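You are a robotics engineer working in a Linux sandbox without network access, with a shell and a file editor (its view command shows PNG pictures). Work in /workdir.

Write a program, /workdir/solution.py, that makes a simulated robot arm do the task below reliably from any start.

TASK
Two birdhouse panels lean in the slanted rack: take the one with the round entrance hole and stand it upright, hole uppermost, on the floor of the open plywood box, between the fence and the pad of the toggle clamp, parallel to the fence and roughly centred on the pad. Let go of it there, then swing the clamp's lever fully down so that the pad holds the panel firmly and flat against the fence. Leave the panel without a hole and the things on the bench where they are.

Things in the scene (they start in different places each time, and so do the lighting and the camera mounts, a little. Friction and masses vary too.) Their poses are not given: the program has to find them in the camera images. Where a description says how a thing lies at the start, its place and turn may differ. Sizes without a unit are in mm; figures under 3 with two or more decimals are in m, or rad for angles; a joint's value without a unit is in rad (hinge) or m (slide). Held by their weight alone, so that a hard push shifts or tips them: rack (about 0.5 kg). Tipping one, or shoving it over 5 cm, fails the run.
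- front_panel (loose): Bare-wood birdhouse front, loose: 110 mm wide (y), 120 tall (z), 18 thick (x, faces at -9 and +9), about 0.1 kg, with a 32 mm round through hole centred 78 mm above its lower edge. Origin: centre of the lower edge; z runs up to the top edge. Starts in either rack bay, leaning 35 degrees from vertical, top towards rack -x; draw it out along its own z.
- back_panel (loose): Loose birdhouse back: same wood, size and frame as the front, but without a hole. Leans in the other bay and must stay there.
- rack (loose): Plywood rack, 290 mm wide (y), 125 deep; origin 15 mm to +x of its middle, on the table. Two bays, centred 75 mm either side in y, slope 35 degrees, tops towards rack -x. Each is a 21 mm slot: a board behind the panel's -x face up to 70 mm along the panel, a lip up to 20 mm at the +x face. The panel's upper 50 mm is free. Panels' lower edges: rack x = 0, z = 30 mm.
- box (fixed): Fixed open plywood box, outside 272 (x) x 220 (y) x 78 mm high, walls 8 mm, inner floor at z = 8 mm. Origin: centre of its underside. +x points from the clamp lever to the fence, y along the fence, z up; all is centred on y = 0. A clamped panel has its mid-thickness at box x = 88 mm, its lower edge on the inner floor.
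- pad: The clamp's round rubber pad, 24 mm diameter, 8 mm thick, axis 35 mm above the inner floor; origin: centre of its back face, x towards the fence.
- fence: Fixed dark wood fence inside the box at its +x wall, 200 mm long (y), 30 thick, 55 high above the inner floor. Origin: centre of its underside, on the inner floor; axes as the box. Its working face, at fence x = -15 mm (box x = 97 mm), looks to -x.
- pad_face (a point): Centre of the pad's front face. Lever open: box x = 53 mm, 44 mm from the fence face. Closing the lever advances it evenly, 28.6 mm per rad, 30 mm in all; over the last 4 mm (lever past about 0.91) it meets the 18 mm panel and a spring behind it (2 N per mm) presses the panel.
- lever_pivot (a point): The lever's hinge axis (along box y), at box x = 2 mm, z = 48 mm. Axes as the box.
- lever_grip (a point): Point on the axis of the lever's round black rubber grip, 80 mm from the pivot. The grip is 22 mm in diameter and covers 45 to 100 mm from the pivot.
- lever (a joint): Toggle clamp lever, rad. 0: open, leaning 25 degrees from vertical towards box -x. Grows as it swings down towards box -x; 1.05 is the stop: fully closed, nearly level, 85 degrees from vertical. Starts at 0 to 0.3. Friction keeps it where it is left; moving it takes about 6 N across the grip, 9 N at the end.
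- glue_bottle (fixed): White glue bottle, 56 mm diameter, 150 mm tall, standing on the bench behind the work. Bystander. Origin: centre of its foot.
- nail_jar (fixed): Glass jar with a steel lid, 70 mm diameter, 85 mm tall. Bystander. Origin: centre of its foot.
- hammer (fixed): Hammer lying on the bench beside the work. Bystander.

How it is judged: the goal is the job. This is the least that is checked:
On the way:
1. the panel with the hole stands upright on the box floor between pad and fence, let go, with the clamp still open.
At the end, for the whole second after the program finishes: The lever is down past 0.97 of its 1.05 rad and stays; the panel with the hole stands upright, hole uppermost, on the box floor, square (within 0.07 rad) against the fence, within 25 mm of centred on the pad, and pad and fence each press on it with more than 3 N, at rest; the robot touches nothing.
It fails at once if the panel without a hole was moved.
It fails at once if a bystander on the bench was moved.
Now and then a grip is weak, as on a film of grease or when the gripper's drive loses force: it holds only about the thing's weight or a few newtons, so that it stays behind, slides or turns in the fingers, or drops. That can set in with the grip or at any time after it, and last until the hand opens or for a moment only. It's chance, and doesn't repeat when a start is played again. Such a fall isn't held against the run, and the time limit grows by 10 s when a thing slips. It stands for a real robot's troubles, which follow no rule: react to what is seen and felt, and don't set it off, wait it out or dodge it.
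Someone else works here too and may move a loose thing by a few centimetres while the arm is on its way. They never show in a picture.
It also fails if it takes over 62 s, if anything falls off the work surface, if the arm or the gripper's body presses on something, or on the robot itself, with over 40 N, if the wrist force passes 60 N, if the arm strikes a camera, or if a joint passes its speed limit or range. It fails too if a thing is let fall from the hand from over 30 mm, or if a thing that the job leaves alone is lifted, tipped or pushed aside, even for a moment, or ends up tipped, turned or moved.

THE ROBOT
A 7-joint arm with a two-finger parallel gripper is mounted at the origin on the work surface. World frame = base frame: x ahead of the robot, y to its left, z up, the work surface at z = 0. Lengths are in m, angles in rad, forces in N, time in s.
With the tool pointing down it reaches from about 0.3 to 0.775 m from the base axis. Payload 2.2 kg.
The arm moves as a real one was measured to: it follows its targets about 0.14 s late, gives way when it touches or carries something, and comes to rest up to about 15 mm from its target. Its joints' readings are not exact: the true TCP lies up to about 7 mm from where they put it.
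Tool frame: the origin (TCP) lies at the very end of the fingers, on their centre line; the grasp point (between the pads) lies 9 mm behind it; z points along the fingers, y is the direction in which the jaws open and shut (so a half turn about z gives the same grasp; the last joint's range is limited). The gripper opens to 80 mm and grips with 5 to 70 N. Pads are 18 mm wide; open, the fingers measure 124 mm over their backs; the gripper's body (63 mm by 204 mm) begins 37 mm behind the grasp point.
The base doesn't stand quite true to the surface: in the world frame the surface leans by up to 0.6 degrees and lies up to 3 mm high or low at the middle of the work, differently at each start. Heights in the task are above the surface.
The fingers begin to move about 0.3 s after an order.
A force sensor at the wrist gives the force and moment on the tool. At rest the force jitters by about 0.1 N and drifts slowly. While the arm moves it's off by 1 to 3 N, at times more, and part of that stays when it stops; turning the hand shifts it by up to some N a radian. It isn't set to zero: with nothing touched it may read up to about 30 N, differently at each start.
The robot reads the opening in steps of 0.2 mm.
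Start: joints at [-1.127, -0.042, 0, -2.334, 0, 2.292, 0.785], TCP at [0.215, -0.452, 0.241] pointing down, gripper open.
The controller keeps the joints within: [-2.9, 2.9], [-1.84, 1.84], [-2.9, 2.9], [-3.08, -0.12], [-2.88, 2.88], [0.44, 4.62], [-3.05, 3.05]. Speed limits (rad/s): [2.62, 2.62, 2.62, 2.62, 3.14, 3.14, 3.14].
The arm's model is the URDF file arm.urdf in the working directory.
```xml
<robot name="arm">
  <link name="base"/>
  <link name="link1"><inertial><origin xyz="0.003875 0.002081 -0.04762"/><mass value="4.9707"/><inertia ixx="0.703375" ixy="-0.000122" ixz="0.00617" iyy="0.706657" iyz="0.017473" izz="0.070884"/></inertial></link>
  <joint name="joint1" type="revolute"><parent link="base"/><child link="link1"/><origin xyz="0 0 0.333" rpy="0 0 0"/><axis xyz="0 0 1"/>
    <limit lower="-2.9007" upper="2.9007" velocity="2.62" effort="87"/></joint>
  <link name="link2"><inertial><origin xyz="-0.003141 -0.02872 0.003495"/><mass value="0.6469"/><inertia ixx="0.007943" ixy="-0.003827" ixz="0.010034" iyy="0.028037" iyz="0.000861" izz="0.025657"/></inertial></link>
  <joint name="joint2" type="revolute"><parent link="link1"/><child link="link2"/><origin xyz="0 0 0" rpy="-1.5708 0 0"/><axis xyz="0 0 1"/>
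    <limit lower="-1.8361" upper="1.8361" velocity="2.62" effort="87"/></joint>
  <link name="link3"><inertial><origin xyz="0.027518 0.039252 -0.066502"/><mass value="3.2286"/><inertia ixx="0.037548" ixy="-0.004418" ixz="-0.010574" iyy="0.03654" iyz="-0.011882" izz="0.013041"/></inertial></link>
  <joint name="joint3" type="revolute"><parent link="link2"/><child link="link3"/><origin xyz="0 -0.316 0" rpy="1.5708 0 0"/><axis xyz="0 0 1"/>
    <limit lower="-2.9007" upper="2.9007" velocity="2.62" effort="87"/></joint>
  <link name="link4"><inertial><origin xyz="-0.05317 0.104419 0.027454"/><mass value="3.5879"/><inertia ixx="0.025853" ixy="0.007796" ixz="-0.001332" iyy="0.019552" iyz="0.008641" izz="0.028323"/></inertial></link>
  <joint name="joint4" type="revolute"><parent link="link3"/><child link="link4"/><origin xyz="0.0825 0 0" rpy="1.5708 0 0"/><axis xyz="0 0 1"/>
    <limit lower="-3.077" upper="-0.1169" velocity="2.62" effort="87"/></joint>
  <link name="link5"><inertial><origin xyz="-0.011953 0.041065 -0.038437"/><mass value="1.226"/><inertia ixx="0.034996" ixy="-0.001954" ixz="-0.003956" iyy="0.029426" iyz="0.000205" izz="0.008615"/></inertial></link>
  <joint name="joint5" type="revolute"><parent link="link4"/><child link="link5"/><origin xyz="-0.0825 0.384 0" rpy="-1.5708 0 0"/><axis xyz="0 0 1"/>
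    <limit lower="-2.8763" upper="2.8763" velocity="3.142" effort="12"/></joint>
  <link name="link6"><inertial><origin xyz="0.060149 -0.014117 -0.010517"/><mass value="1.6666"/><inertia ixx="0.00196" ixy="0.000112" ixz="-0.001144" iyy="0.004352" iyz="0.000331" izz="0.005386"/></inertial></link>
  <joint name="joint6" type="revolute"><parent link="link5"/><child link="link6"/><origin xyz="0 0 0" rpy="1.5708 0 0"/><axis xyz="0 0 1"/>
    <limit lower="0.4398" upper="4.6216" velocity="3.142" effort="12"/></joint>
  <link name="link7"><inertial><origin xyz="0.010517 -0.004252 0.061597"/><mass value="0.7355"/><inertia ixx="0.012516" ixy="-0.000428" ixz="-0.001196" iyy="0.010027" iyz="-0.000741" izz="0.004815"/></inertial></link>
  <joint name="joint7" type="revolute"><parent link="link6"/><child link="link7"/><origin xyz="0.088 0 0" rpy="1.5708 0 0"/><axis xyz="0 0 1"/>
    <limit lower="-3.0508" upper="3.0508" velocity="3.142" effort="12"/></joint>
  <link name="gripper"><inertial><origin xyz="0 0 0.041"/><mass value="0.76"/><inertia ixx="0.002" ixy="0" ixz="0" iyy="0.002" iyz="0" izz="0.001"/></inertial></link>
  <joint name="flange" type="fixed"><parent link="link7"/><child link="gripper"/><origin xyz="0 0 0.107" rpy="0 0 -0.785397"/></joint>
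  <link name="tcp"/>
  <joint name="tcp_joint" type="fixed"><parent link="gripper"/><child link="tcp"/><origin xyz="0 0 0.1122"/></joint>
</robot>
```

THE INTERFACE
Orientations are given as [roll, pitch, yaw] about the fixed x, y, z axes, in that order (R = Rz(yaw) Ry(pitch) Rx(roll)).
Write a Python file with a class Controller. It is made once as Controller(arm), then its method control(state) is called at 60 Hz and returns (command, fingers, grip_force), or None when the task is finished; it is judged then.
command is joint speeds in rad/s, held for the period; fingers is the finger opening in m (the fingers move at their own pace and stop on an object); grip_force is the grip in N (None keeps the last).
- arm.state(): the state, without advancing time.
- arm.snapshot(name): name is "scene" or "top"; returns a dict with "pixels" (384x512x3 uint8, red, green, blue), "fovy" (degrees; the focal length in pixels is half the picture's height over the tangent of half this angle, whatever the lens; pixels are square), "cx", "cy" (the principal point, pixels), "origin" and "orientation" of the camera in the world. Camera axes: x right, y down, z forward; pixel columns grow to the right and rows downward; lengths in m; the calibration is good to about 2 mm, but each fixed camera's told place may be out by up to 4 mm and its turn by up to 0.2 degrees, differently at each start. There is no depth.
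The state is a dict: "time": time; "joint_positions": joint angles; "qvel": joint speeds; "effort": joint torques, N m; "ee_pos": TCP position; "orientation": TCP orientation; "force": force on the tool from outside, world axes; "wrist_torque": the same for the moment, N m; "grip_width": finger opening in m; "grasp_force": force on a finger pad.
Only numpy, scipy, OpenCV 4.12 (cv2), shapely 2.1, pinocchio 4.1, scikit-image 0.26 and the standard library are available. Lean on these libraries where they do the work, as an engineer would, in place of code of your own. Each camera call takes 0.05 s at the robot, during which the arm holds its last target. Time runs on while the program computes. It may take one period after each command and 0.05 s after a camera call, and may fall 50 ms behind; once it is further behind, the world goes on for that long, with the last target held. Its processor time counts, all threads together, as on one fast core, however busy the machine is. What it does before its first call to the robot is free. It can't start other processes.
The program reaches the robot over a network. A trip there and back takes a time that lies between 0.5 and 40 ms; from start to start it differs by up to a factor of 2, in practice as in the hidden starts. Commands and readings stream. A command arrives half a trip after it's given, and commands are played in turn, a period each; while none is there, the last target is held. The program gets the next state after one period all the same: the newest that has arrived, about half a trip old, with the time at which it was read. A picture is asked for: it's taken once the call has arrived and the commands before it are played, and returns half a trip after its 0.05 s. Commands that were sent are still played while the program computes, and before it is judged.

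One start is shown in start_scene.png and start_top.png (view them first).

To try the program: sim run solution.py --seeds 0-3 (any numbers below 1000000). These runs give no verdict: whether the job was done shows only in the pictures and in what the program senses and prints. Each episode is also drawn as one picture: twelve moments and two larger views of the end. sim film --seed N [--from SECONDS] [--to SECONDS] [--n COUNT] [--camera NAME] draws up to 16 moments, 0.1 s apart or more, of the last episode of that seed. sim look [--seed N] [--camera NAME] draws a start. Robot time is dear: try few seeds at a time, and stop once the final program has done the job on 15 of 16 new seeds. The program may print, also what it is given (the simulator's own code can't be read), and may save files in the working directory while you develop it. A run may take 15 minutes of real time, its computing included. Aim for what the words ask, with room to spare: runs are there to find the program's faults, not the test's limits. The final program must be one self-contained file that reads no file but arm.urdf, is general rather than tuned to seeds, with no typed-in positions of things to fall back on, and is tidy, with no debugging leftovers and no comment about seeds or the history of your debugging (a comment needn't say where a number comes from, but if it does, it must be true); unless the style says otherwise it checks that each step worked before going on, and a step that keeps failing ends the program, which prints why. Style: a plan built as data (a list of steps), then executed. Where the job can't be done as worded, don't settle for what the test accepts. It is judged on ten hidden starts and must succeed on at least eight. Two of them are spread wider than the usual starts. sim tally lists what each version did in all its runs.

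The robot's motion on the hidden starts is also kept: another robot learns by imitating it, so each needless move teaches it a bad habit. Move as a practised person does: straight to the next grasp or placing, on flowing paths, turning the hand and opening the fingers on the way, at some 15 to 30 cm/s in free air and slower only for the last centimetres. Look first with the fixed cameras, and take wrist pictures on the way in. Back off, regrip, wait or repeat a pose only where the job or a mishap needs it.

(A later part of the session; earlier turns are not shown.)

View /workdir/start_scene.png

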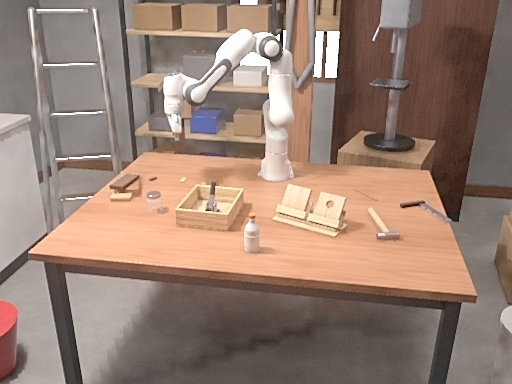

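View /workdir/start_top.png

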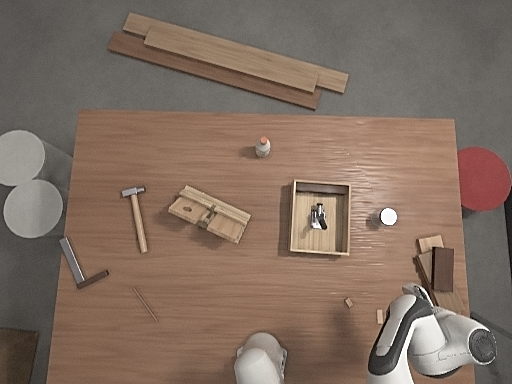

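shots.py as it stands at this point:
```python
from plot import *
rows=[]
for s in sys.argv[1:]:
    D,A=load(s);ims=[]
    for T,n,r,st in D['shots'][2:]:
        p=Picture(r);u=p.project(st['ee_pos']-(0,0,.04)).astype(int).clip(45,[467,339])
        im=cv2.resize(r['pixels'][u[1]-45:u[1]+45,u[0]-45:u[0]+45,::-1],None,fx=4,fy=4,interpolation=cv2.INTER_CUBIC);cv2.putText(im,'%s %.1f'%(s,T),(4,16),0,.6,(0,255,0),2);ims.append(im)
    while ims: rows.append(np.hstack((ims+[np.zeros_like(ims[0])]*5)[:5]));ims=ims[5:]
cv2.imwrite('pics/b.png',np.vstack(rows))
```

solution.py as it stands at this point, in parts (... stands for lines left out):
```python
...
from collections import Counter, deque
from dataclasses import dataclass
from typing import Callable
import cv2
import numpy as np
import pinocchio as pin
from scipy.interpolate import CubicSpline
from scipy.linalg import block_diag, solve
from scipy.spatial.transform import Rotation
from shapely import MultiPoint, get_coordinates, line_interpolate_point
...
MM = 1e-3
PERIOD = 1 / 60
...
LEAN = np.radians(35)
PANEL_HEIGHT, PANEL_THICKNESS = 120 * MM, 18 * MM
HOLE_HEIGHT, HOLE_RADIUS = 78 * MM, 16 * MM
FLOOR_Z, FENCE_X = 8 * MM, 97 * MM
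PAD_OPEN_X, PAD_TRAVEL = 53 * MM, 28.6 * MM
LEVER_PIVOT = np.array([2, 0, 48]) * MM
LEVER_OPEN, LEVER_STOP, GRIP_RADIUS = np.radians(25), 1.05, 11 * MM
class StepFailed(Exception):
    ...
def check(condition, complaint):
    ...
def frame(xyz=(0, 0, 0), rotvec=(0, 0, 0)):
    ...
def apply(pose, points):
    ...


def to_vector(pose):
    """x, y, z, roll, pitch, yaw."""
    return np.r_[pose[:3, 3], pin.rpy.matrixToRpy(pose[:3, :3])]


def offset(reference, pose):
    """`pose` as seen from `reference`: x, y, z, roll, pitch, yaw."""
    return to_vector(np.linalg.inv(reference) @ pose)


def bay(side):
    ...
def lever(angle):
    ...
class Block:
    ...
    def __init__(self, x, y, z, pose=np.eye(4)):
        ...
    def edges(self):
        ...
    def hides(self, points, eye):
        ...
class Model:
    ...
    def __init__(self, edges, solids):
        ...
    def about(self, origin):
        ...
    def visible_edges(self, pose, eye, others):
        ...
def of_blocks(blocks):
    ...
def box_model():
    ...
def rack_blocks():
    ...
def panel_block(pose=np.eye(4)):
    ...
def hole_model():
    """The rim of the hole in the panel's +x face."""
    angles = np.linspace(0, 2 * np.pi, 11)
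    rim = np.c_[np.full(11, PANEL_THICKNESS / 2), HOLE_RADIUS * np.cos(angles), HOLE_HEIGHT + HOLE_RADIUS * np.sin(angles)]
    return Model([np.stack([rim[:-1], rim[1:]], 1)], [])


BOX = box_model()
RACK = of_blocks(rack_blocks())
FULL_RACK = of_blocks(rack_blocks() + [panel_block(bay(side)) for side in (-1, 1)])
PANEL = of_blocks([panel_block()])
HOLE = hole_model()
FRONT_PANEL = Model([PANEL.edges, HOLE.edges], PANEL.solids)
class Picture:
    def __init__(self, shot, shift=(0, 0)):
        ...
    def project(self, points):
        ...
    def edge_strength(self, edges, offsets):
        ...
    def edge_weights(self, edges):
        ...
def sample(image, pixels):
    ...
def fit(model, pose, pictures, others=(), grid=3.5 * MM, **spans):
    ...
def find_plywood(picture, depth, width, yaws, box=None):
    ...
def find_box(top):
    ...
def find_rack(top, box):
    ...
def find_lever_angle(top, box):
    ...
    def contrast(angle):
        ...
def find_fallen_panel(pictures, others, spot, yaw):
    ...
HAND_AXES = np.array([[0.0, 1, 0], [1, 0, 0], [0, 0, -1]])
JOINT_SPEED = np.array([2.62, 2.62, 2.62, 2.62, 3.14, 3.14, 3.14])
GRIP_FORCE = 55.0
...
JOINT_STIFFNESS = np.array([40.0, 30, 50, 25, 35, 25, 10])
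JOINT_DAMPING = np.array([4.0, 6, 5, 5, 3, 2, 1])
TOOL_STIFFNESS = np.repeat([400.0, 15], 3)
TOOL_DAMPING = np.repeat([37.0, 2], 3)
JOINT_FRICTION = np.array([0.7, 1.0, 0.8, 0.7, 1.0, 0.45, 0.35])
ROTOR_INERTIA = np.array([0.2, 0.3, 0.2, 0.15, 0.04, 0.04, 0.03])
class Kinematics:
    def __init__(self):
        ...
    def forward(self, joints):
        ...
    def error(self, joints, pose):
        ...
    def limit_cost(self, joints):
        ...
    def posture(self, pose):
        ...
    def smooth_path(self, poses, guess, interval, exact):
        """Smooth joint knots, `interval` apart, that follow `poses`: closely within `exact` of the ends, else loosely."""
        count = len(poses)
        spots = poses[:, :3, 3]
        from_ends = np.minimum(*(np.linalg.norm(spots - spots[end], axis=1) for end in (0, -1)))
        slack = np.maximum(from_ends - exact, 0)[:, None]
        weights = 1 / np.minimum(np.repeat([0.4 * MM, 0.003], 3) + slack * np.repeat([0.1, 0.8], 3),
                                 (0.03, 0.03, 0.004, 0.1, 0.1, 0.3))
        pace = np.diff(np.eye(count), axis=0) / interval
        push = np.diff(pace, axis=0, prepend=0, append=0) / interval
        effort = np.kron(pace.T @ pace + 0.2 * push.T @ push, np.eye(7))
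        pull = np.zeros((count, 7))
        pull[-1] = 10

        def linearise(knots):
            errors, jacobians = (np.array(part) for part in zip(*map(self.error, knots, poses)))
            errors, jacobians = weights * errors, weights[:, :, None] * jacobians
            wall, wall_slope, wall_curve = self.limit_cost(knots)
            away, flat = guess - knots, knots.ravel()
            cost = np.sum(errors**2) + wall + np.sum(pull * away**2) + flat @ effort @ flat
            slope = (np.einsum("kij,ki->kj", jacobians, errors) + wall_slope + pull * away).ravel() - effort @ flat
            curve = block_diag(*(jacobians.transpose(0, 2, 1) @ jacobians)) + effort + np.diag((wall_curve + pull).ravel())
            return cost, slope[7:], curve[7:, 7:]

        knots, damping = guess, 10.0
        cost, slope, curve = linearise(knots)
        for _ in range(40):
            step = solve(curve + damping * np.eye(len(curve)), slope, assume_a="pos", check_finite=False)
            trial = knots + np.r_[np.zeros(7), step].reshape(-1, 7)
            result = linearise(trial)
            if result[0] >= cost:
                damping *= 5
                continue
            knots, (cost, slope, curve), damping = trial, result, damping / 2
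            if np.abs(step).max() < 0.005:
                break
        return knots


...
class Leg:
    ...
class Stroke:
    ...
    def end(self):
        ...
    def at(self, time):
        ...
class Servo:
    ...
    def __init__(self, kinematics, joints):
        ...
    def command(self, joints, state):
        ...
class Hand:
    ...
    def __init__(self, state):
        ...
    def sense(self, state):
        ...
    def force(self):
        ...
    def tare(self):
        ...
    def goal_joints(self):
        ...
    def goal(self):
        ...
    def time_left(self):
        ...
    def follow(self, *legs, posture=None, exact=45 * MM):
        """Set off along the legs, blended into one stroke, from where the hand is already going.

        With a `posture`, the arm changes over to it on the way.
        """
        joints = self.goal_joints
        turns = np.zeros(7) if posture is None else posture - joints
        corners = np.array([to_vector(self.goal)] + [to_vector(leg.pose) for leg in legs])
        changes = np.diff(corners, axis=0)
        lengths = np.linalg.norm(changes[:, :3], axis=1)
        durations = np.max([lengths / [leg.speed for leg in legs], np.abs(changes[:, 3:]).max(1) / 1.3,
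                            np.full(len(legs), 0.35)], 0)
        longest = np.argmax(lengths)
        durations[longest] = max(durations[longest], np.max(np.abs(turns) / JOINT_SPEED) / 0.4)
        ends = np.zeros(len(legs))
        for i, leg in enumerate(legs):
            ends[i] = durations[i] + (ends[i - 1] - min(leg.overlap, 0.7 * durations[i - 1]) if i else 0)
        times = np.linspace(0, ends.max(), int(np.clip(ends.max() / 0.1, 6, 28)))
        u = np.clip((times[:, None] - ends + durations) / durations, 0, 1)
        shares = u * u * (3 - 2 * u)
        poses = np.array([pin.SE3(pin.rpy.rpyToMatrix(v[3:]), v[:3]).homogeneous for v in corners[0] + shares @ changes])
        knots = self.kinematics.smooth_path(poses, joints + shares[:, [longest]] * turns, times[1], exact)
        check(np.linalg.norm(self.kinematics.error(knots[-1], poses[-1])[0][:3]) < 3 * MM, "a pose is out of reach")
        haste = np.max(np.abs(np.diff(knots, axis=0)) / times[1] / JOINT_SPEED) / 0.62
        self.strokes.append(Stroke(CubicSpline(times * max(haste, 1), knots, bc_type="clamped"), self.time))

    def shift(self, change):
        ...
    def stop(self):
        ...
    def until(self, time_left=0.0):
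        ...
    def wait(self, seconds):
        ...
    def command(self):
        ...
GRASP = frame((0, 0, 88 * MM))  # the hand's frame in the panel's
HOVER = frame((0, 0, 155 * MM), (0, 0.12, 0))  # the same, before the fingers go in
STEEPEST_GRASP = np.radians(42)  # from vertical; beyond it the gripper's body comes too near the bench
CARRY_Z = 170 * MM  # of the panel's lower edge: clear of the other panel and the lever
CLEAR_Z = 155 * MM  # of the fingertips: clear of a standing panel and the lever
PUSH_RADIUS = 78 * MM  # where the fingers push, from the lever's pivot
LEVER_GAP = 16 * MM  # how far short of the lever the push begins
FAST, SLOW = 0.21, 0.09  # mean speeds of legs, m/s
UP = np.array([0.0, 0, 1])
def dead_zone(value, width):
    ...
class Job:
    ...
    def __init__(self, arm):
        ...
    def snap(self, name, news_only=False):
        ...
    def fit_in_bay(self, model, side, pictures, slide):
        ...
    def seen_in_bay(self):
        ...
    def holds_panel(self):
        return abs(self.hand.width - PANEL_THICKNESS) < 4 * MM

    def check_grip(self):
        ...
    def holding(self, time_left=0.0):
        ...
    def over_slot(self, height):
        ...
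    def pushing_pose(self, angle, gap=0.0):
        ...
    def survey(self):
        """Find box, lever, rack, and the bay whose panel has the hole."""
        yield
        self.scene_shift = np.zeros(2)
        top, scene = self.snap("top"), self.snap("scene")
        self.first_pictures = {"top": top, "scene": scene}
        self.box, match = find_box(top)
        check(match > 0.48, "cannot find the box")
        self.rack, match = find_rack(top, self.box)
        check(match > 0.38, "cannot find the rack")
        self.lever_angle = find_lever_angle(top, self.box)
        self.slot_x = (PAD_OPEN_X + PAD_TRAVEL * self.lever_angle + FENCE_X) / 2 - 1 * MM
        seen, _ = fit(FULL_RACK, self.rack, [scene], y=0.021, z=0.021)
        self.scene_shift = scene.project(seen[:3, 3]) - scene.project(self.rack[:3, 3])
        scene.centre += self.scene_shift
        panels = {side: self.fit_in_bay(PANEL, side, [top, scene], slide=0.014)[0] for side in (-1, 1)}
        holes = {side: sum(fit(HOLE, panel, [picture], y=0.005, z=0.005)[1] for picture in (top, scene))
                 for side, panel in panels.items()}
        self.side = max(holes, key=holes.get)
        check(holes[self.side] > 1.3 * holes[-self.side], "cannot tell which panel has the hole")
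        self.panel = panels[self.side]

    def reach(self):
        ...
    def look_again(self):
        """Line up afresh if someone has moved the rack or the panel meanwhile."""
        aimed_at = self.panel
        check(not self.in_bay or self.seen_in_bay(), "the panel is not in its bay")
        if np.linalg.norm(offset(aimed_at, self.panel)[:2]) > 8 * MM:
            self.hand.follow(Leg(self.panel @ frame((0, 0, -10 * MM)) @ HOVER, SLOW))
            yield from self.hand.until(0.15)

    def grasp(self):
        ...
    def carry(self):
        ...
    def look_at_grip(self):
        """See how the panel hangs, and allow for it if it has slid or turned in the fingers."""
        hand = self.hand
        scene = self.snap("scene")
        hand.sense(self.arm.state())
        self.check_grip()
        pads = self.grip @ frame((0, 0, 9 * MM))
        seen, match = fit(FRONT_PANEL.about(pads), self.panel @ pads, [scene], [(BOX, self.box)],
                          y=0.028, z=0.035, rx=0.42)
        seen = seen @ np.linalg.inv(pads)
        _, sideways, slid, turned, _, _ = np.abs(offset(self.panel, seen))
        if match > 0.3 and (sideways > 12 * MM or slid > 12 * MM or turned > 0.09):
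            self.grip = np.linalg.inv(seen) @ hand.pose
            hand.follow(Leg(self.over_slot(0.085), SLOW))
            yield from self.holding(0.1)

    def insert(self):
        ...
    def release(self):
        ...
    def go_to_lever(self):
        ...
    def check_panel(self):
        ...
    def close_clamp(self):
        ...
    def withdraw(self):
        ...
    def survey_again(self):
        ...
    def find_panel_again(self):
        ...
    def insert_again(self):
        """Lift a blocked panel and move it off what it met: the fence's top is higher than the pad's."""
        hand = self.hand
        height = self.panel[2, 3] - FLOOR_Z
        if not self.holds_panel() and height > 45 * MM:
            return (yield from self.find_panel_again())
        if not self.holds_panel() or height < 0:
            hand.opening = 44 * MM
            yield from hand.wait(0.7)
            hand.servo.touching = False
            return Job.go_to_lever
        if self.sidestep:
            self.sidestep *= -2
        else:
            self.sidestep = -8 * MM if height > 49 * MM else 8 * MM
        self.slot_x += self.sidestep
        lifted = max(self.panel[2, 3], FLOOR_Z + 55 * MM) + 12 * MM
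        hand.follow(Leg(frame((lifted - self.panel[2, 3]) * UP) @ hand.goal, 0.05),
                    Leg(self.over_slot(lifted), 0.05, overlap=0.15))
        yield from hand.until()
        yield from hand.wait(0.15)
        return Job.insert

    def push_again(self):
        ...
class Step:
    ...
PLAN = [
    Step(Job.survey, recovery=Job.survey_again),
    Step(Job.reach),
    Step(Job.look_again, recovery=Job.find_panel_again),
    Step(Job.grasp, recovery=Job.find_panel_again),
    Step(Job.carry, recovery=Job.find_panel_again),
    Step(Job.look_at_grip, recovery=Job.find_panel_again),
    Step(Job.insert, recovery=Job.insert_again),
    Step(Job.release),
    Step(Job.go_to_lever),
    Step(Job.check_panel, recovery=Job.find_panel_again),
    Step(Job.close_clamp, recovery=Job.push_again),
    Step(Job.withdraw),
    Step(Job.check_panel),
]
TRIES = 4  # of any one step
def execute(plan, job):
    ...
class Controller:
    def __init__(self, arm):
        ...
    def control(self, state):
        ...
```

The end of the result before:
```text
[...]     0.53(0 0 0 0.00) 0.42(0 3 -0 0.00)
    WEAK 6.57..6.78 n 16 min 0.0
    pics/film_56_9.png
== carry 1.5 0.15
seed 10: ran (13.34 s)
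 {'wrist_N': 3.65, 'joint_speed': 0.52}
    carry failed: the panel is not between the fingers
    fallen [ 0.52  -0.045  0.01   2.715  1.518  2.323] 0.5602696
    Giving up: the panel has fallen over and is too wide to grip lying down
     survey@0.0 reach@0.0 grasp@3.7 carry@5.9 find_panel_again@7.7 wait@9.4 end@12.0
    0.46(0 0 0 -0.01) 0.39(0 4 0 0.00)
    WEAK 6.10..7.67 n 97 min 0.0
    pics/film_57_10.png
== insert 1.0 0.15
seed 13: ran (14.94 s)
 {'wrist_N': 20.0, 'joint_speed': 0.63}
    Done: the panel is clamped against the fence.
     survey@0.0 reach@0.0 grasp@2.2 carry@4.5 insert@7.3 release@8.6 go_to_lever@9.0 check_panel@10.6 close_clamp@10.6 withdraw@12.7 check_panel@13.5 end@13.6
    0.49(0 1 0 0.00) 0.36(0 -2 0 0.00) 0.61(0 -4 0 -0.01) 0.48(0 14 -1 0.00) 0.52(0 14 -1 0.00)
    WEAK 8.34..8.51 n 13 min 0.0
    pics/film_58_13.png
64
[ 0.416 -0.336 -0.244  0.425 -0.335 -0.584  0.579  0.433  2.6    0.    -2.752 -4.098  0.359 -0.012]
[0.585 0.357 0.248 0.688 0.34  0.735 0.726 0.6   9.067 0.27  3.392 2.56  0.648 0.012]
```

```bash
cd /workdir; python3 shots.py 13 11 3; python3 plot.py 13 6.5 13.6
```

View /workdir/pics/b.png

View /workdir/pics/a.png

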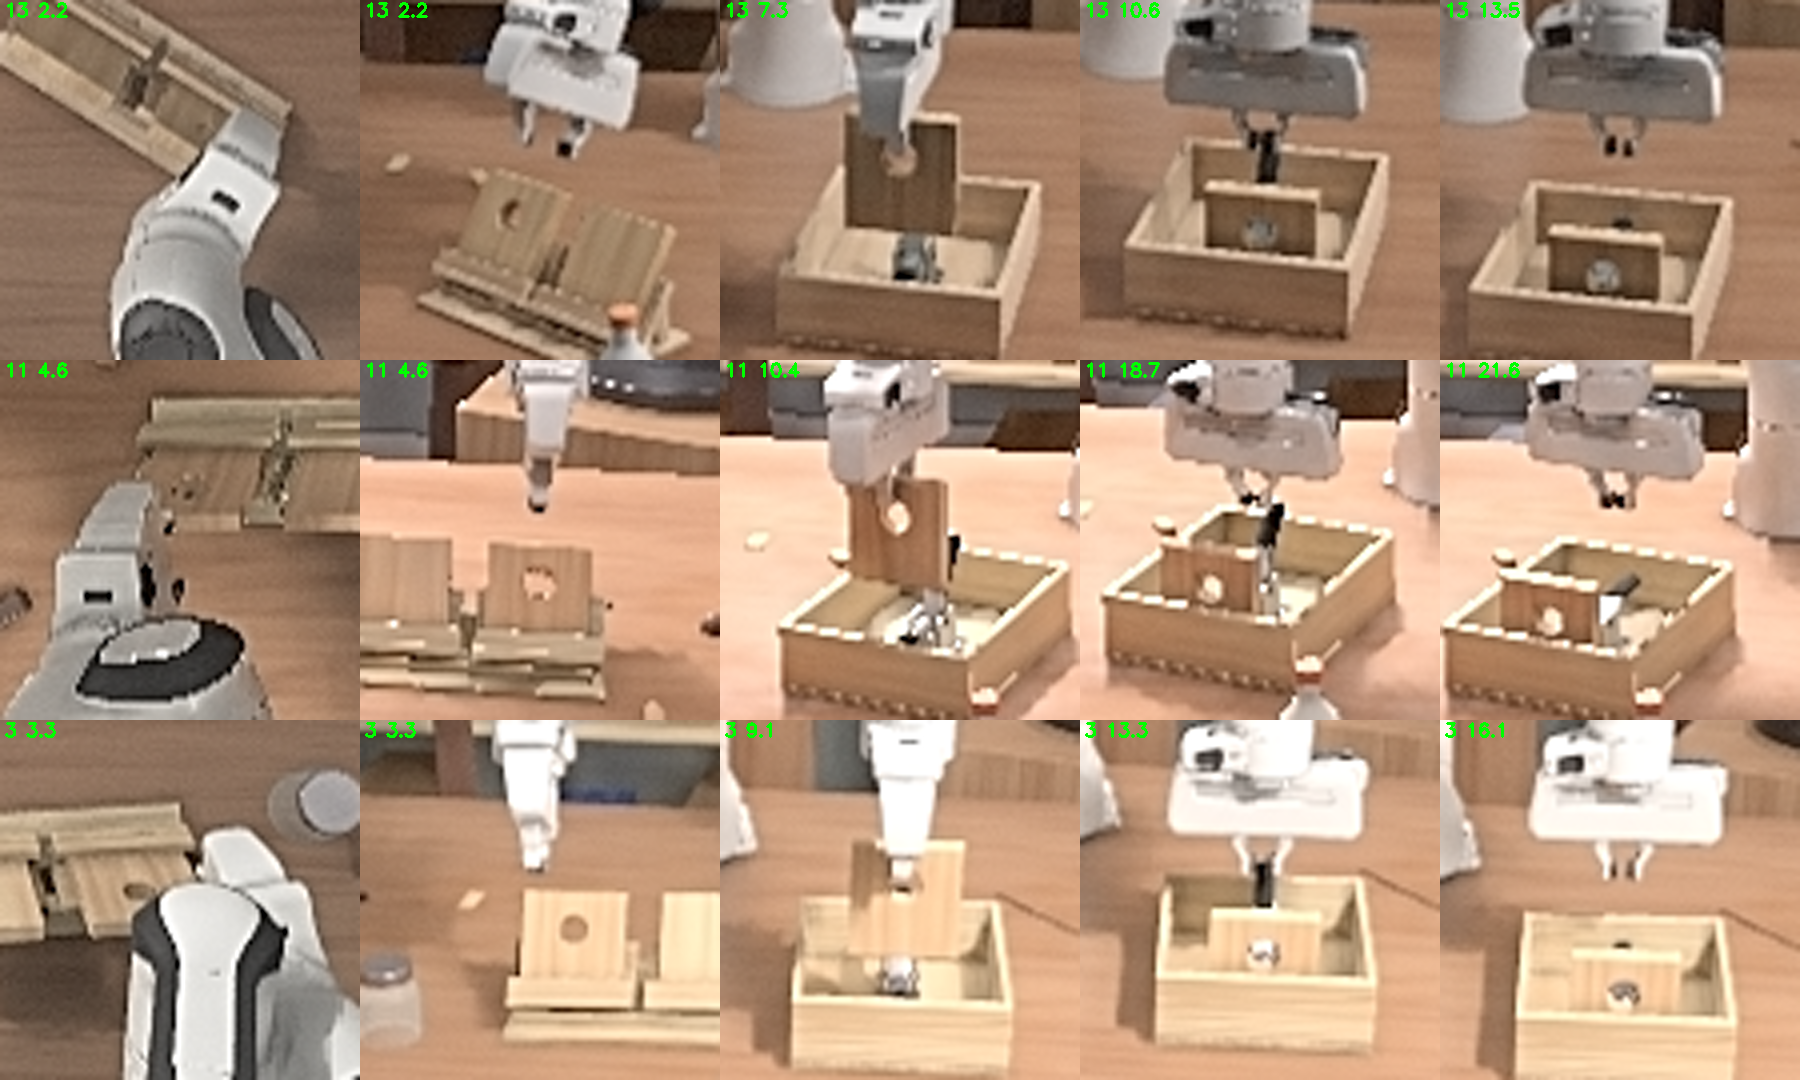

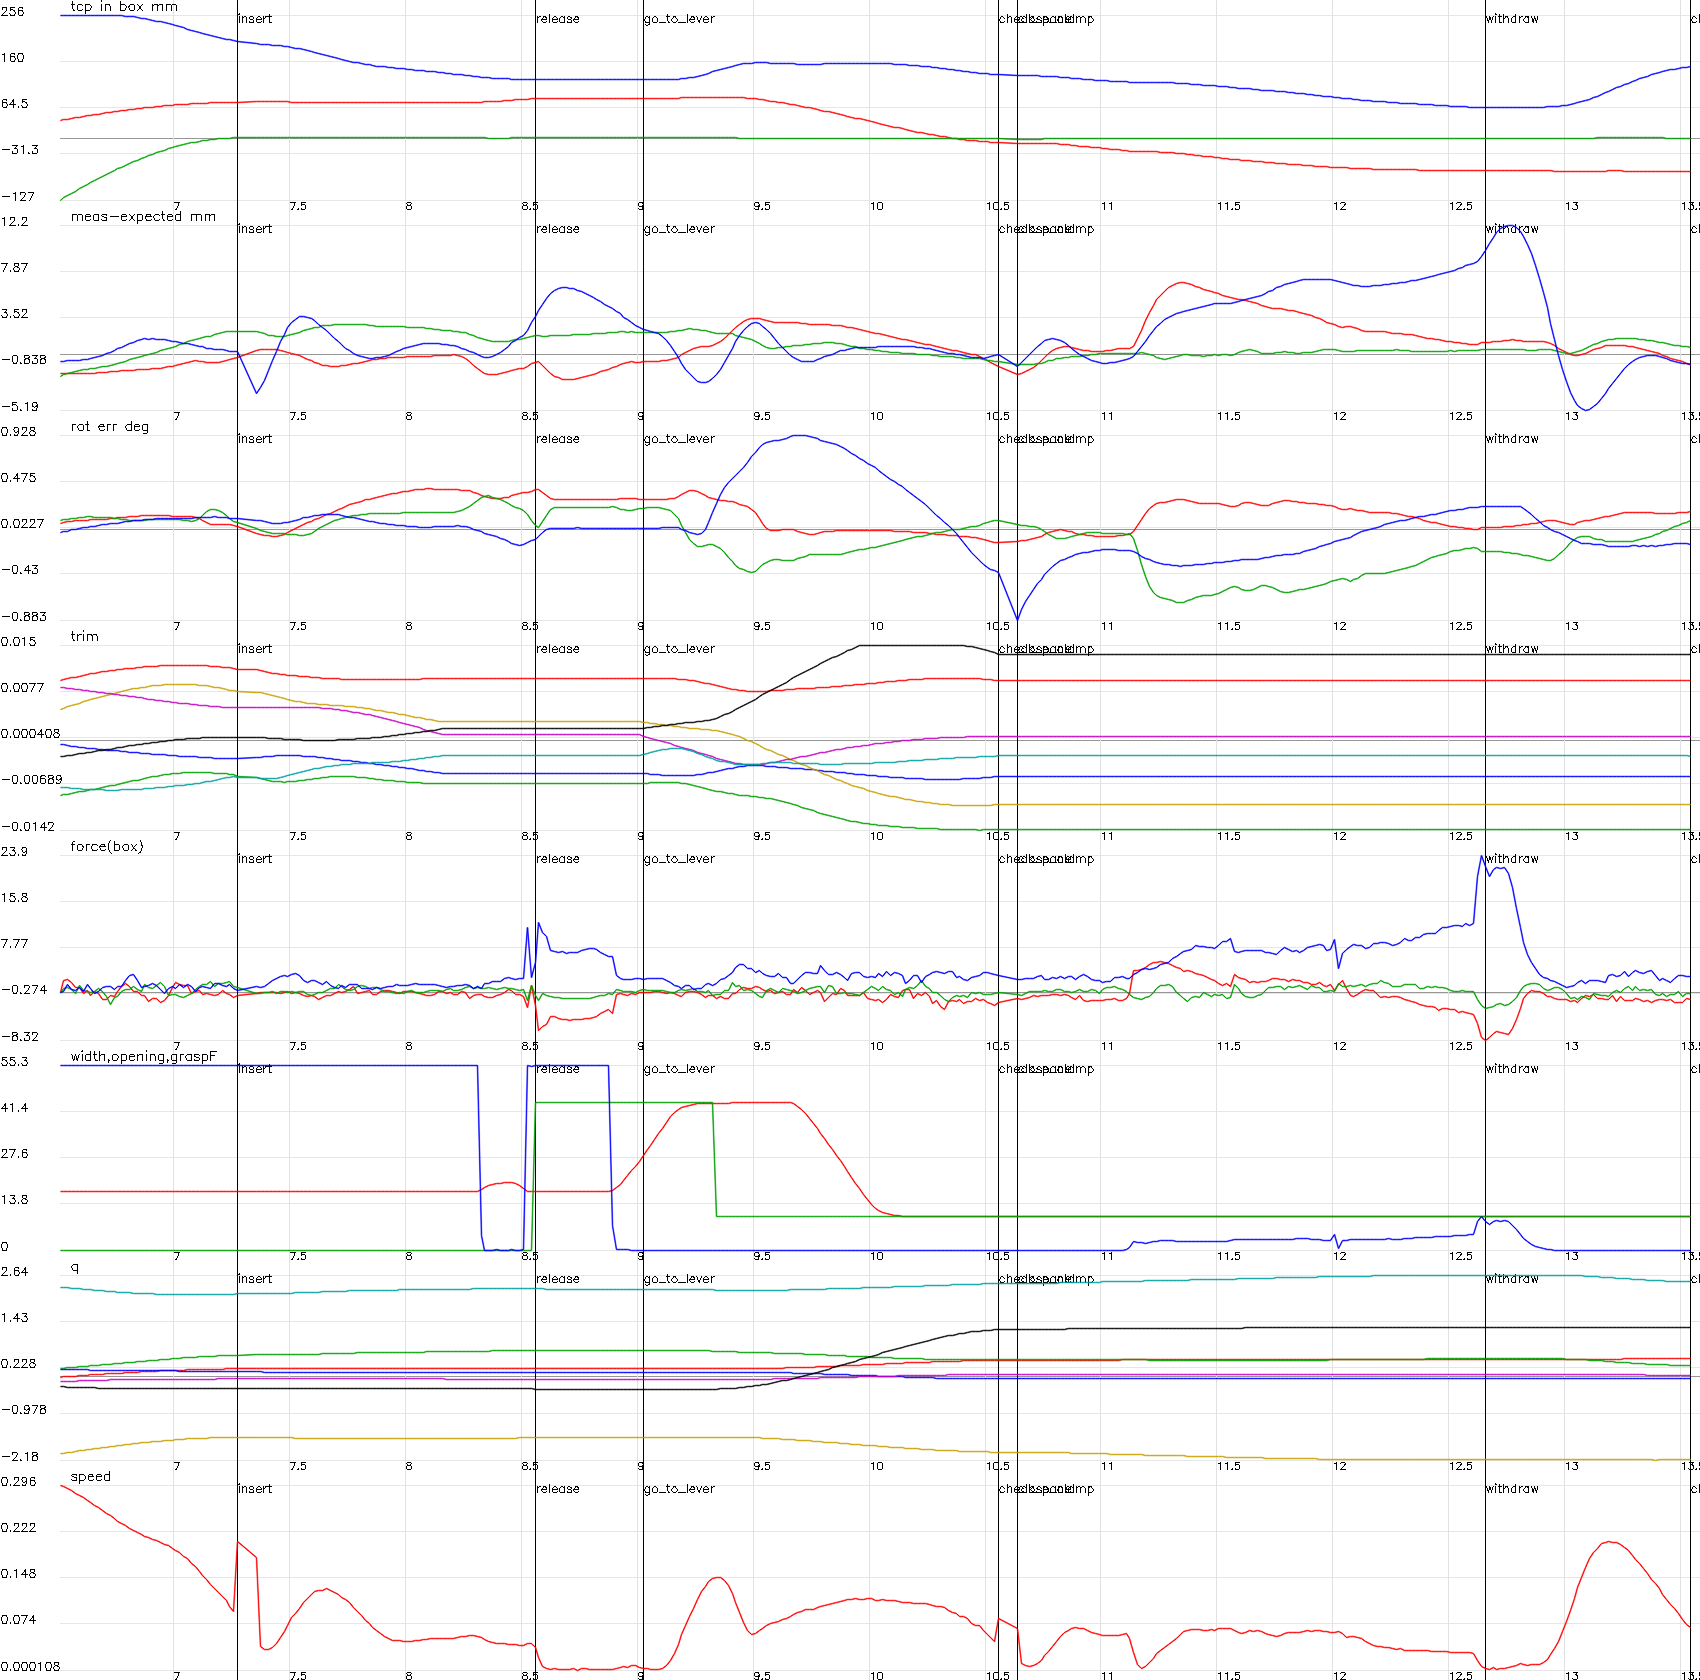

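```bash
cd /workdir; python3 - <<'E'
s=open('p3.py').read()
s=s.replace('''has the hole."""
        yield
''','''has the hole."""
''').replace("        self.panel = panels[self.side]\n","        self.panel = panels[self.side]\n        yield\n")
s=s.replace("return abs(self.hand.width - PANEL_THICKNESS) < 4 * MM","return -4 * MM < self.hand.width - PANEL_THICKNESS < 12 * MM  # wider when it hangs askew")
s=s.replace("> 8 * MM:\n            self.hand.follow","> 8 * MM:\n            print(\"The panel has been moved: lining up afresh.\")\n            self.hand.follow")
s=s.replace("            self.grip = np.linalg.inv(seen)","            print(\"The panel has slipped in the fingers: allowing for it.\")\n            self.grip = np.linalg.inv(seen)")
s=s.replace('''        """Lift a blocked panel and move it off what it met: the fence's top is higher than the pad's."""''','''        """Lift a blocked panel and move it off what it met: the fence's top is higher than the pad's.

        A panel that slipped out when it was already in the gap is left standing there, to be checked later.
        """''')
open('p3.py','w').write(s)
s=open('p1.py').read()
s=s.replace('''    rim = np.c_[np.full(11, PANEL_THICKNESS / 2), HOLE_RADIUS * np.cos(angles), HOLE_HEIGHT + HOLE_RADIUS * np.sin(angles)]
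''','''    rim = HOLE_RADIUS * np.c_[0 * angles, np.cos(angles), np.sin(angles)] + (PANEL_THICKNESS / 2, 0, HOLE_HEIGHT)
''')
open('p1.py','w').write(s)
s=open('p2.py').read()
s=s.replace('"""Smooth joint knots, `interval` apart, that follow `poses`: closely within `exact` of the ends, else loosely."""','''"""Smooth joint knots, `interval` apart, that follow `poses`: closely within `exact` of the ends, else loosely.

        Levenberg-Marquardt from `guess`, whose first knot is kept and whose last is preferred.
        """''')
s=s.replace('''            curve = block_diag(*(jacobians.transpose(0, 2, 1) @ jacobians)) + effort + np.diag((wall_curve + pull).ravel())
''','''            curve = block_diag(*(jacobians.transpose(0, 2, 1) @ jacobians)) + effort
            curve += np.diag((wall_curve + pull).ravel())
''').replace('''        poses = np.array([pin.SE3(pin.rpy.rpyToMatrix(v[3:]), v[:3]).homogeneous for v in corners[0] + shares @ changes])
''','''        poses = np.array([from_vector(vector) for vector in corners[0] + shares @ changes])
''')
open('p2.py','w').write(s)
s=open('p1.py').read().replace("def offset(ref",'''def from_vector(vector):
    return pin.SE3(pin.rpy.rpyToMatrix(vector[3:]), vector[:3]).homogeneous


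def offset(ref''');open('p1.py','w').write(s)
E
cat p1.py p2.py p3.py > solution.py; awk 'length>120{print FILENAME": "FNR}' solution.py; wc -l solution.py; sed -n '1,40p;165,560p' solution.py
```

```text
954 solution.py
"""Take the birdhouse panel with the hole from the rack, stand it at the fence and close the toggle clamp.

The job is the list PLAN at the end of the file. Each step is a generator that yields once per control
period and raises StepFailed if one of its checks fails; the step's recovery then says where to go on.
"""
from collections import Counter, deque
from dataclasses import dataclass
from typing import Callable

import cv2
import numpy as np
import pinocchio as pin
from scipy.interpolate import CubicSpline
from scipy.linalg import block_diag, solve
from scipy.spatial.transform import Rotation
from shapely import MultiPoint, get_coordinates, line_interpolate_point

cv2.setNumThreads(1)

MM = 1e-3
PERIOD = 1 / 60

# The things, from the task's description.
LEAN = np.radians(35)
PANEL_HEIGHT, PANEL_THICKNESS = 120 * MM, 18 * MM
HOLE_HEIGHT, HOLE_RADIUS = 78 * MM, 16 * MM
FLOOR_Z, FENCE_X = 8 * MM, 97 * MM
PAD_OPEN_X, PAD_TRAVEL = 53 * MM, 28.6 * MM
LEVER_PIVOT = np.array([2, 0, 48]) * MM
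LEVER_OPEN, LEVER_STOP, GRIP_RADIUS = np.radians(25), 1.05, 11 * MM


class StepFailed(Exception):
    pass


def check(condition, complaint):
    if not condition:
        raise StepFailed(complaint)

FRONT_PANEL = Model([PANEL.edges, HOLE.edges], PANEL.solids)


# ---------------------------------------------------------------- vision

class Picture:
    def __init__(self, shot, shift=(0, 0)):
        self.origin = np.array(shot["origin"])
        self.axes = Rotation.from_euler("xyz", shot["orientation"]).as_matrix()
        self.focal = len(shot["pixels"]) / 2 / np.tan(np.radians(shot["fovy"]) / 2)
        self.centre = np.array([shot["cx"], shot["cy"]]) + shift
        red, green, blue = cv2.split(cv2.GaussianBlur(shot["pixels"].astype(np.float32), (0, 0), 0.55))
        self.hue = np.clip((green - blue) / np.maximum(red - blue, 8), 0, 1)  # 0 red, 1 yellow
        self.light = np.log(red + green + blue + 30)
        self.layers = cv2.merge([self.light, 2 * self.hue])
        self.earlier = None  # a picture whose edges are to be discounted in this one

    def project(self, points):
        local = (points - self.origin) @ self.axes
        return self.focal * local[..., :2] / local[..., 2:] + self.centre

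    def edge_strength(self, edges, offsets):
        """Strength, 0 to 1, of the picture's edge along each model edge moved sideways by `offsets` pixels.

        Also returns the sideways directions.
        """
        ends = self.project(edges)
        along = ends[:, 1] - ends[:, 0]
        length = np.linalg.norm(along, axis=1)
        sideways = along[:, ::-1] * (1, -1) / (length[:, None] + 1e-9)
        spots = ends[:, :1] + along[:, None] * np.linspace(0.125, 0.875, 4)[:, None]
        ahead, behind = (sample(self.layers, spots[:, :, None] + sideways[:, None, None] * (offsets + half)[:, None])
                         for half in (0.5, -0.5))
        slope = np.linalg.norm((ahead - behind).mean(1), axis=-1)
        strength = slope / (slope + 0.12)
        if self.earlier is not None:
            strength = np.maximum(strength - 0.7 * self.earlier.edge_strength(edges, offsets)[0], 0)
        return strength, sideways

    def edge_weights(self, edges):
        """Weight by length in the picture; edges that nearly coincide there share one weight."""
        ends = self.project(edges)
        along, middles = ends[:, 1] - ends[:, 0], ends.mean(1)
        length = np.linalg.norm(along, axis=1) + 1e-9
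        direction = along / length[:, None]
        apart = middles - middles[:, None]
        lengthwise = np.abs((apart * direction[:, None]).sum(2)) / length[:, None]
        across = (apart * direction[:, None, ::-1] * (1, -1)).sum(2)
        crowd = np.maximum(1 - lengthwise, 0) * np.exp(-(across / 1.5) ** 2) * (direction @ direction.T) ** 2
        return (np.minimum(length, 6) / np.maximum(crowd.sum(1), 1)).astype(np.float32)


def sample(image, pixels):
    grid = pixels.reshape(len(pixels), -1, 2).astype(np.float32)
    values = cv2.remap(image, grid, None, cv2.INTER_LINEAR, borderMode=cv2.BORDER_REPLICATE)
    return values.reshape(pixels.shape[:-1] + image.shape[2:])


def fit(model, pose, pictures, others=(), grid=3.5 * MM, **spans):
    """Move `pose` until the model's edges lie on the pictures' edges; returns it and a match from 0 to 1.

    `spans` says how far to search along (x, y, z) and about (rx, ry, rz) the model's own axes, at first
    in steps of `grid`. `others` are (model, pose) pairs that may hide it.
    """
    free = [("x", "y", "z", "rx", "ry", "rz").index(name) for name in spans]
    span = np.array(list(spans.values()))
    step = np.minimum([grid if axis < 3 else 0.035 for axis in free], span / 2)
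    seen = [(picture, model.visible_edges(pose, picture.origin, others)) for picture in pictures]
    seen = [(picture, edges, picture.edge_weights(apply(pose, edges))) for picture, edges in seen if len(edges)]
    if not seen:
        return pose, 0.0
    for _ in range(3):
        ticks = [np.linspace(-s, s, 2 * round(s / d) + 1) for s, d in zip(span, step)]
        trials = np.stack(np.meshgrid(*ticks), -1).reshape(-1, len(free)).astype(np.float32)
        score, total = 0, 0
        for picture, edges, weight in seen:
            middles = edges.mean(1)
            moves = [np.eye(3)[axis] if axis < 3 else np.cross(np.eye(3)[axis - 3], middles) for axis in free]
            here = picture.project(apply(pose, middles))
            flow = np.array([picture.project(apply(pose, middles + 1e-4 * move)) - here for move in moves]) / 1e-4
            reach = float(np.ceil((span @ np.linalg.norm(flow, axis=2)).max()))
            strength, sideways = picture.edge_strength(apply(pose, edges), np.arange(-reach, reach + 0.1, 0.25))
            columns = (trials @ (flow * sideways).sum(2).astype(np.float32) + reach) / 0.25
            rows = np.tile(np.arange(len(edges), dtype=np.float32), (len(trials), 1))
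            score += cv2.remap(strength, columns, rows, cv2.INTER_LINEAR) @ weight
            total += weight.sum()
        change = np.zeros(6)
        change[free] = trials[np.argmax(score)]
        pose = pose @ frame(change[:3], change[3:])
        span, step = 1.5 * step, 0.375 * step
    return pose, score.max() / total


def find_plywood(picture, depth, width, yaws, box=None):
    """Rough pose of the rectangle within the arm's reach that is most clearly yellower than the bench."""
    cell, half, margin = 6 * MM, 115, 60 * MM
    ticks = np.arange(-half, half + 1) * cell
    plane = np.stack(np.meshgrid(0.5 + ticks, ticks, [0.06], indexing="ij"), -1)[:, :, 0]
    distance = np.linalg.norm(plane[..., :2], axis=-1)
    in_reach = ((distance > 0.3) & (distance < 0.85) & (plane[..., 0] > 0.25)).astype(np.float32)
    hue = sample(picture.hue, picture.project(plane))
    yellow = np.clip((hue - np.median(hue[in_reach > 0])) / 0.08, 0, 1)
    if box is not None:
        yellow[(np.abs(apply(np.linalg.inv(box), plane)[..., :2]) < (0.15, 0.125)).all(-1)] = 0
    best, pose = -np.inf, None
    for yaw in yaws:
        turn = cv2.getRotationMatrix2D((half, half), -yaw, 1)
        turned = cv2.warpAffine(yellow, turn, yellow.shape)
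        inner, outer = (cv2.blur(turned, (int((width + extra) / cell) | 1, int((depth + extra) / cell) | 1))
                        for extra in (0, margin))
        _, peak, _, spot = cv2.minMaxLoc((inner - 0.85 * outer) * cv2.warpAffine(in_reach, turn, yellow.shape))
        if peak > best:
            column, row = np.rint(cv2.invertAffineTransform(turn) @ (*spot, 1)).astype(int)
            best, pose = peak, frame((*plane[row, column, :2], 0), (0, 0, np.radians(yaw)))
    return pose


def find_box(top):
    """The box's yellow part, up to the dark fence, is nearly square: the edges tell its four turns apart."""
    square = find_plywood(top, 0.225, 0.22, range(-44, 45, 4))
    guesses = [square @ frame(rotvec=(0, 0, turn * np.pi / 2)) @ frame((20 * MM, 0, 0)) for turn in range(4)]
    return max((fit(BOX, guess, [top], x=0.028, y=0.021, rz=0.14) for guess in guesses), key=lambda found: found[1])


def find_rack(top, box):
    guess = find_plywood(top, 0.115, 0.29, range(-88, 89, 4), box) @ frame((20 * MM, 0, 0))
    return fit(FULL_RACK, guess, [top], x=0.021, y=0.021, rz=0.1)


def find_lever_angle(top, box):
    """The angle at which the outline of the black grip is darkest inside and lightest outside."""
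    around = np.linspace(0, 2 * np.pi, 12, endpoint=False)
    grip = [(GRIP_RADIUS * np.cos(a), GRIP_RADIUS * np.sin(a), z) for a in around for z in (45 * MM, 100 * MM)]

    def contrast(angle):
        outline = MultiPoint(top.project(apply(box @ lever(angle), grip))).convex_hull
        rings = [line_interpolate_point(outline.buffer(gap).exterior, np.linspace(0, 1, 40), normalized=True)
                 for gap in (1, -1)]
        outside, inside = sample(top.light, np.array([get_coordinates(ring) for ring in rings])).mean(1)
        return outside - inside

    return max(np.linspace(0, 0.39, 14), key=contrast)


def find_fallen_panel(pictures, others, spot, yaw):
    """The best match for a panel that stands, leans or lies near `spot`, turned roughly to `yaw`."""
    middle = frame((0, 0, PANEL_HEIGHT / 2))
    centred = FRONT_PANEL.about(middle)
    attitudes = [(0.08, lean) for lean in np.linspace(-0.75, 0.45, 9)] + [(0.02, -np.pi / 2), (0.02, np.pi / 2)]
    guesses = [frame((*spot, height), (0, 0, yaw + turn)) @ frame(rotvec=(0, lean, 0))
               for turn in np.linspace(-0.6, 0.6, 9) for height, lean in attitudes]
    found = [fit(centred, guess, pictures, grid=6 * MM, x=0.072, y=0.102, z=0.06) for guess in guesses]
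    for keep in (12, 4, 2):
        found = sorted(found, key=lambda option: -option[1])[:keep]
        for spans in (dict(y=0.007, z=0.007, rx=0.21), dict(x=0.007, z=0.007, ry=0.14, rz=0.14)):
            found = [fit(centred, pose, pictures, others, **spans) for pose, _ in found]
    pose, match = max(found, key=lambda option: option[1])
    return pose @ np.linalg.inv(middle), match


# ---------------------------------------------------------------- arm

# The hand's frame sits at the TCP, with x the way the jaws move and z back along the fingers, so that it
# is parallel to a held panel's frame.
HAND_AXES = np.array([[0.0, 1, 0], [1, 0, 0], [0, 0, -1]])
JOINT_SPEED = np.array([2.62, 2.62, 2.62, 2.62, 3.14, 3.14, 3.14])
GRIP_FORCE = 55.0
# How the arm follows its target, fitted to its logged torques.
JOINT_STIFFNESS = np.array([40.0, 30, 50, 25, 35, 25, 10])
JOINT_DAMPING = np.array([4.0, 6, 5, 5, 3, 2, 1])
TOOL_STIFFNESS = np.repeat([400.0, 15], 3)
TOOL_DAMPING = np.repeat([37.0, 2], 3)
JOINT_FRICTION = np.array([0.7, 1.0, 0.8, 0.7, 1.0, 0.45, 0.35])
ROTOR_INERTIA = np.array([0.2, 0.3, 0.2, 0.15, 0.04, 0.04, 0.03])


class Kinematics:
    def __init__(self):
        self.model = pin.buildModelFromUrdf("arm.urdf")
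        self.data = self.model.createData()
        self.tcp = self.model.getFrameId("tcp")
        self.low, self.high = self.model.lowerPositionLimit, self.model.upperPositionLimit

    def forward(self, joints):
        """The hand's frame and its Jacobian."""
        jacobian = pin.computeFrameJacobian(self.model, self.data, joints, self.tcp, pin.LOCAL_WORLD_ALIGNED)
        pose = self.data.oMf[self.tcp].homogeneous
        pose[:3, :3] = pose[:3, :3] @ HAND_AXES
        return pose, jacobian

    def error(self, joints, pose):
        """The twist that takes the hand from where `joints` put it to `pose`, and the Jacobian."""
        now, jacobian = self.forward(joints)
        return np.concatenate([(pose - now)[:3, 3], pin.log3(pose[:3, :3] @ now[:3, :3].T)]), jacobian

    def limit_cost(self, joints):
        """A cost that rises steeply near the joints' limits, with half its downhill slope and half its curvature."""
        excess = (np.clip(joints, self.low + 0.3, self.high - 0.3) - joints) / 0.15
        return np.sum(excess**6), 3 * excess**5 / 0.15, 15 * excess**4 / 0.15**2

    def posture(self, pose):
        """The most relaxed of the ways in which the arm can bring the hand to `pose`."""
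        x, y, _, _, _, yaw = to_vector(pose)
        bearing = np.arctan2(y, x)
        relaxed = np.array([bearing, 0, 0, -2.4, 0, 2.6, bearing - yaw - np.pi / 4])
        weights = np.repeat([1000.0, 300.0], 3)
        found = []
        for twist, bend in ((0, 0.8), (-1.3, 0), (1.3, 0)):
            joints = relaxed + (0, 0, 0, 0, twist, bend, -twist)
            for _ in range(40):
                error, jacobian = self.error(joints, pose)
                error, jacobian = weights * error, weights[:, None] * jacobian
                wall, wall_slope, wall_curve = self.limit_cost(joints)
                step = np.linalg.solve(jacobian.T @ jacobian + np.diag(3 + wall_curve),
                                       jacobian.T @ error + relaxed - joints + wall_slope)
                joints = joints + step * min(1, 0.3 / (np.abs(step).max() + 1e-9))
            found.append((error @ error + np.sum((joints - relaxed) ** 2) + wall, joints))
        return min(found, key=lambda option: option[0])[1]

    def smooth_path(self, poses, guess, interval, exact):
        """Smooth joint knots, `interval` apart, that follow `poses`: closely within `exact` of the ends, else loosely.

        Levenberg-Marquardt from `guess`, whose first knot is kept and whose last is preferred.
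        """
        count = len(poses)
        spots = poses[:, :3, 3]
        from_ends = np.minimum(*(np.linalg.norm(spots - spots[end], axis=1) for end in (0, -1)))
        slack = np.maximum(from_ends - exact, 0)[:, None]
        weights = 1 / np.minimum(np.repeat([0.4 * MM, 0.003], 3) + slack * np.repeat([0.1, 0.8], 3),
                                 (0.03, 0.03, 0.004, 0.1, 0.1, 0.3))
        pace = np.diff(np.eye(count), axis=0) / interval
        push = np.diff(pace, axis=0, prepend=0, append=0) / interval
        effort = np.kron(pace.T @ pace + 0.2 * push.T @ push, np.eye(7))
        pull = np.zeros((count, 7))
        pull[-1] = 10

        def linearise(knots):
            errors, jacobians = (np.array(part) for part in zip(*map(self.error, knots, poses)))
            errors, jacobians = weights * errors, weights[:, :, None] * jacobians
            wall, wall_slope, wall_curve = self.limit_cost(knots)
            away, flat = guess - knots, knots.ravel()
            cost = np.sum(errors**2) + wall + np.sum(pull * away**2) + flat @ effort @ flat
            slope = (np.einsum("kij,ki->kj", jacobians, errors) + wall_slope + pull * away).ravel() - effort @ flat
            curve = block_diag(*(jacobians.transpose(0, 2, 1) @ jacobians)) + effort
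            curve += np.diag((wall_curve + pull).ravel())
            return cost, slope[7:], curve[7:, 7:]

        knots, damping = guess, 10.0
        cost, slope, curve = linearise(knots)
        for _ in range(40):
            step = solve(curve + damping * np.eye(len(curve)), slope, assume_a="pos", check_finite=False)
            trial = knots + np.r_[np.zeros(7), step].reshape(-1, 7)
            result = linearise(trial)
            if result[0] >= cost:
                damping *= 5
                continue
            knots, (cost, slope, curve), damping = trial, result, damping / 2
            if np.abs(step).max() < 0.005:
                break
        return knots


@dataclass
class Leg:
    """A straight piece of a path, to `pose` at a mean `speed`, begun `overlap` seconds before the last piece ends."""
    pose: np.ndarray
    speed: float
    overlap: float = 0.0


@dataclass
class Stroke:
    """A change of the joints over time."""
    spline: CubicSpline
    start: float

    @property
    def end(self):
        return self.start + self.spline.x[-1]

    def at(self, time):
        return self.spline(min(max(time, self.start), self.end) - self.start)


class Servo:
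    """Turns a smooth joint path into speed commands, leading the arm by what its lag, mass and friction need."""

    def __init__(self, kinematics, joints):
        self.kinematics = kinematics
        self.sent, self.path, self.pace = joints.copy(), joints.copy(), np.zeros(7)
        self.recent = deque([(joints.copy(), np.zeros(7))] * 4, 4)  # the readings are about this many periods old
        self.sag = np.zeros(7)
        self.touching = False  # in contact, an error is the arm yielding and not sag to be learnt

    def command(self, joints, state):
        model, data = self.kinematics.model, self.kinematics.data
        push = 20**2 * (joints - self.path) - 2 * 18 * self.pace
        self.pace = self.pace + push * PERIOD
        self.path = self.path + self.pace * PERIOD
        self.recent.append((self.path, self.pace))
        jacobian = self.kinematics.forward(self.path)[1]
        stiffness = np.diag(JOINT_STIFFNESS) + jacobian.T @ (TOOL_STIFFNESS[:, None] * jacobian)
        damping = np.diag(JOINT_DAMPING) + jacobian.T @ (TOOL_DAMPING[:, None] * jacobian)
        torque = (pin.crba(model, data, self.path) @ push + ROTOR_INERTIA * push + damping @ self.pace
                  + JOINT_FRICTION * np.tanh(self.pace / 0.02))
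        lead = np.linalg.solve(stiffness, torque)
        error = self.recent[0][0] - state["joint_positions"]
        lead += error + 0.07 * (self.recent[0][1] - state["qvel"])
        if not self.touching:
            self.sag = np.clip(self.sag + 1.5 * PERIOD * error, -0.015, 0.015)
        target = np.clip(self.path + lead + self.sag, self.kinematics.low + 0.01, self.kinematics.high - 0.01)
        speeds = np.clip(0.6 * (target - self.sent) / PERIOD, -0.75 * JOINT_SPEED, 0.75 * JOINT_SPEED)
        self.sent += speeds * PERIOD
        return speeds


class Hand:
    """Moves the hand by smooth strokes that may overlap, and keeps its readings."""

    def __init__(self, state):
        self.kinematics = Kinematics()
        self.joints = np.array(state["joint_positions"])
        self.servo = Servo(self.kinematics, self.joints)
        self.strokes, self.time = [], 0.0
        self.opening = 80 * MM
        self.forces, self.zero = deque(maxlen=10), np.zeros(3)
        self.sense(state)

    def sense(self, state):
        self.state = state
        self.pose = self.kinematics.forward(np.array(state["joint_positions"]))[0]
        self.width = state["grip_width"]
        self.forces.append(state["force"])

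    @property
    def force(self):
        return np.mean(list(self.forces)[-3:], 0) - self.zero

    def tare(self):
        self.zero = np.mean(self.forces, 0)

    @property
    def goal_joints(self):
        return self.joints + sum(stroke.at(stroke.end) - stroke.at(self.time) for stroke in self.strokes)

    @property
    def goal(self):
        """The hand's frame once the queued strokes are done."""
        return self.kinematics.forward(self.goal_joints)[0]

    @property
    def time_left(self):
        return max([stroke.end - self.time for stroke in self.strokes], default=0)

    def follow(self, *legs, posture=None, exact=45 * MM):
        """Set off along the legs, blended into one stroke, from where the hand is already going.

        With a `posture`, the arm changes over to it on the way.
        """
        joints = self.goal_joints
        turns = np.zeros(7) if posture is None else posture - joints
        corners = np.array([to_vector(self.goal)] + [to_vector(leg.pose) for leg in legs])
        changes = np.diff(corners, axis=0)
        lengths = np.linalg.norm(changes[:, :3], axis=1)
        durations = np.max([lengths / [leg.speed for leg in legs], np.abs(changes[:, 3:]).max(1) / 1.3,
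                            np.full(len(legs), 0.35)], 0)
        longest = np.argmax(lengths)
        durations[longest] = max(durations[longest], np.max(np.abs(turns) / JOINT_SPEED) / 0.4)
        ends = np.zeros(len(legs))
        for i, leg in enumerate(legs):
            ends[i] = durations[i] + (ends[i - 1] - min(leg.overlap, 0.7 * durations[i - 1]) if i else 0)
        times = np.linspace(0, ends.max(), int(np.clip(ends.max() / 0.1, 6, 28)))
        u = np.clip((times[:, None] - ends + durations) / durations, 0, 1)
        shares = u * u * (3 - 2 * u)
        poses = np.array([from_vector(vector) for vector in corners[0] + shares @ changes])
        knots = self.kinematics.smooth_path(poses, joints + shares[:, [longest]] * turns, times[1], exact)
        check(np.linalg.norm(self.kinematics.error(knots[-1], poses[-1])[0][:3]) < 3 * MM, "a pose is out of reach")
        haste = np.max(np.abs(np.diff(knots, axis=0)) / times[1] / JOINT_SPEED) / 0.62
        self.strokes.append(Stroke(CubicSpline(times * max(haste, 1), knots, bc_type="clamped"), self.time))

    def shift(self, change):
        """Add a small change of position to wherever the hand is going."""
        jacobian = self.kinematics.forward(self.joints)[1]
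        twist = np.r_[change, 0, 0, 0]
        self.joints = self.joints + jacobian.T @ np.linalg.solve(jacobian @ jacobian.T + 1e-4 * np.eye(6), twist)

    def stop(self):
        self.strokes = []

    def until(self, time_left=0.0):
        while self.time_left > time_left:
            yield

    def wait(self, seconds):
        for _ in range(round(seconds / PERIOD)):
            yield
```

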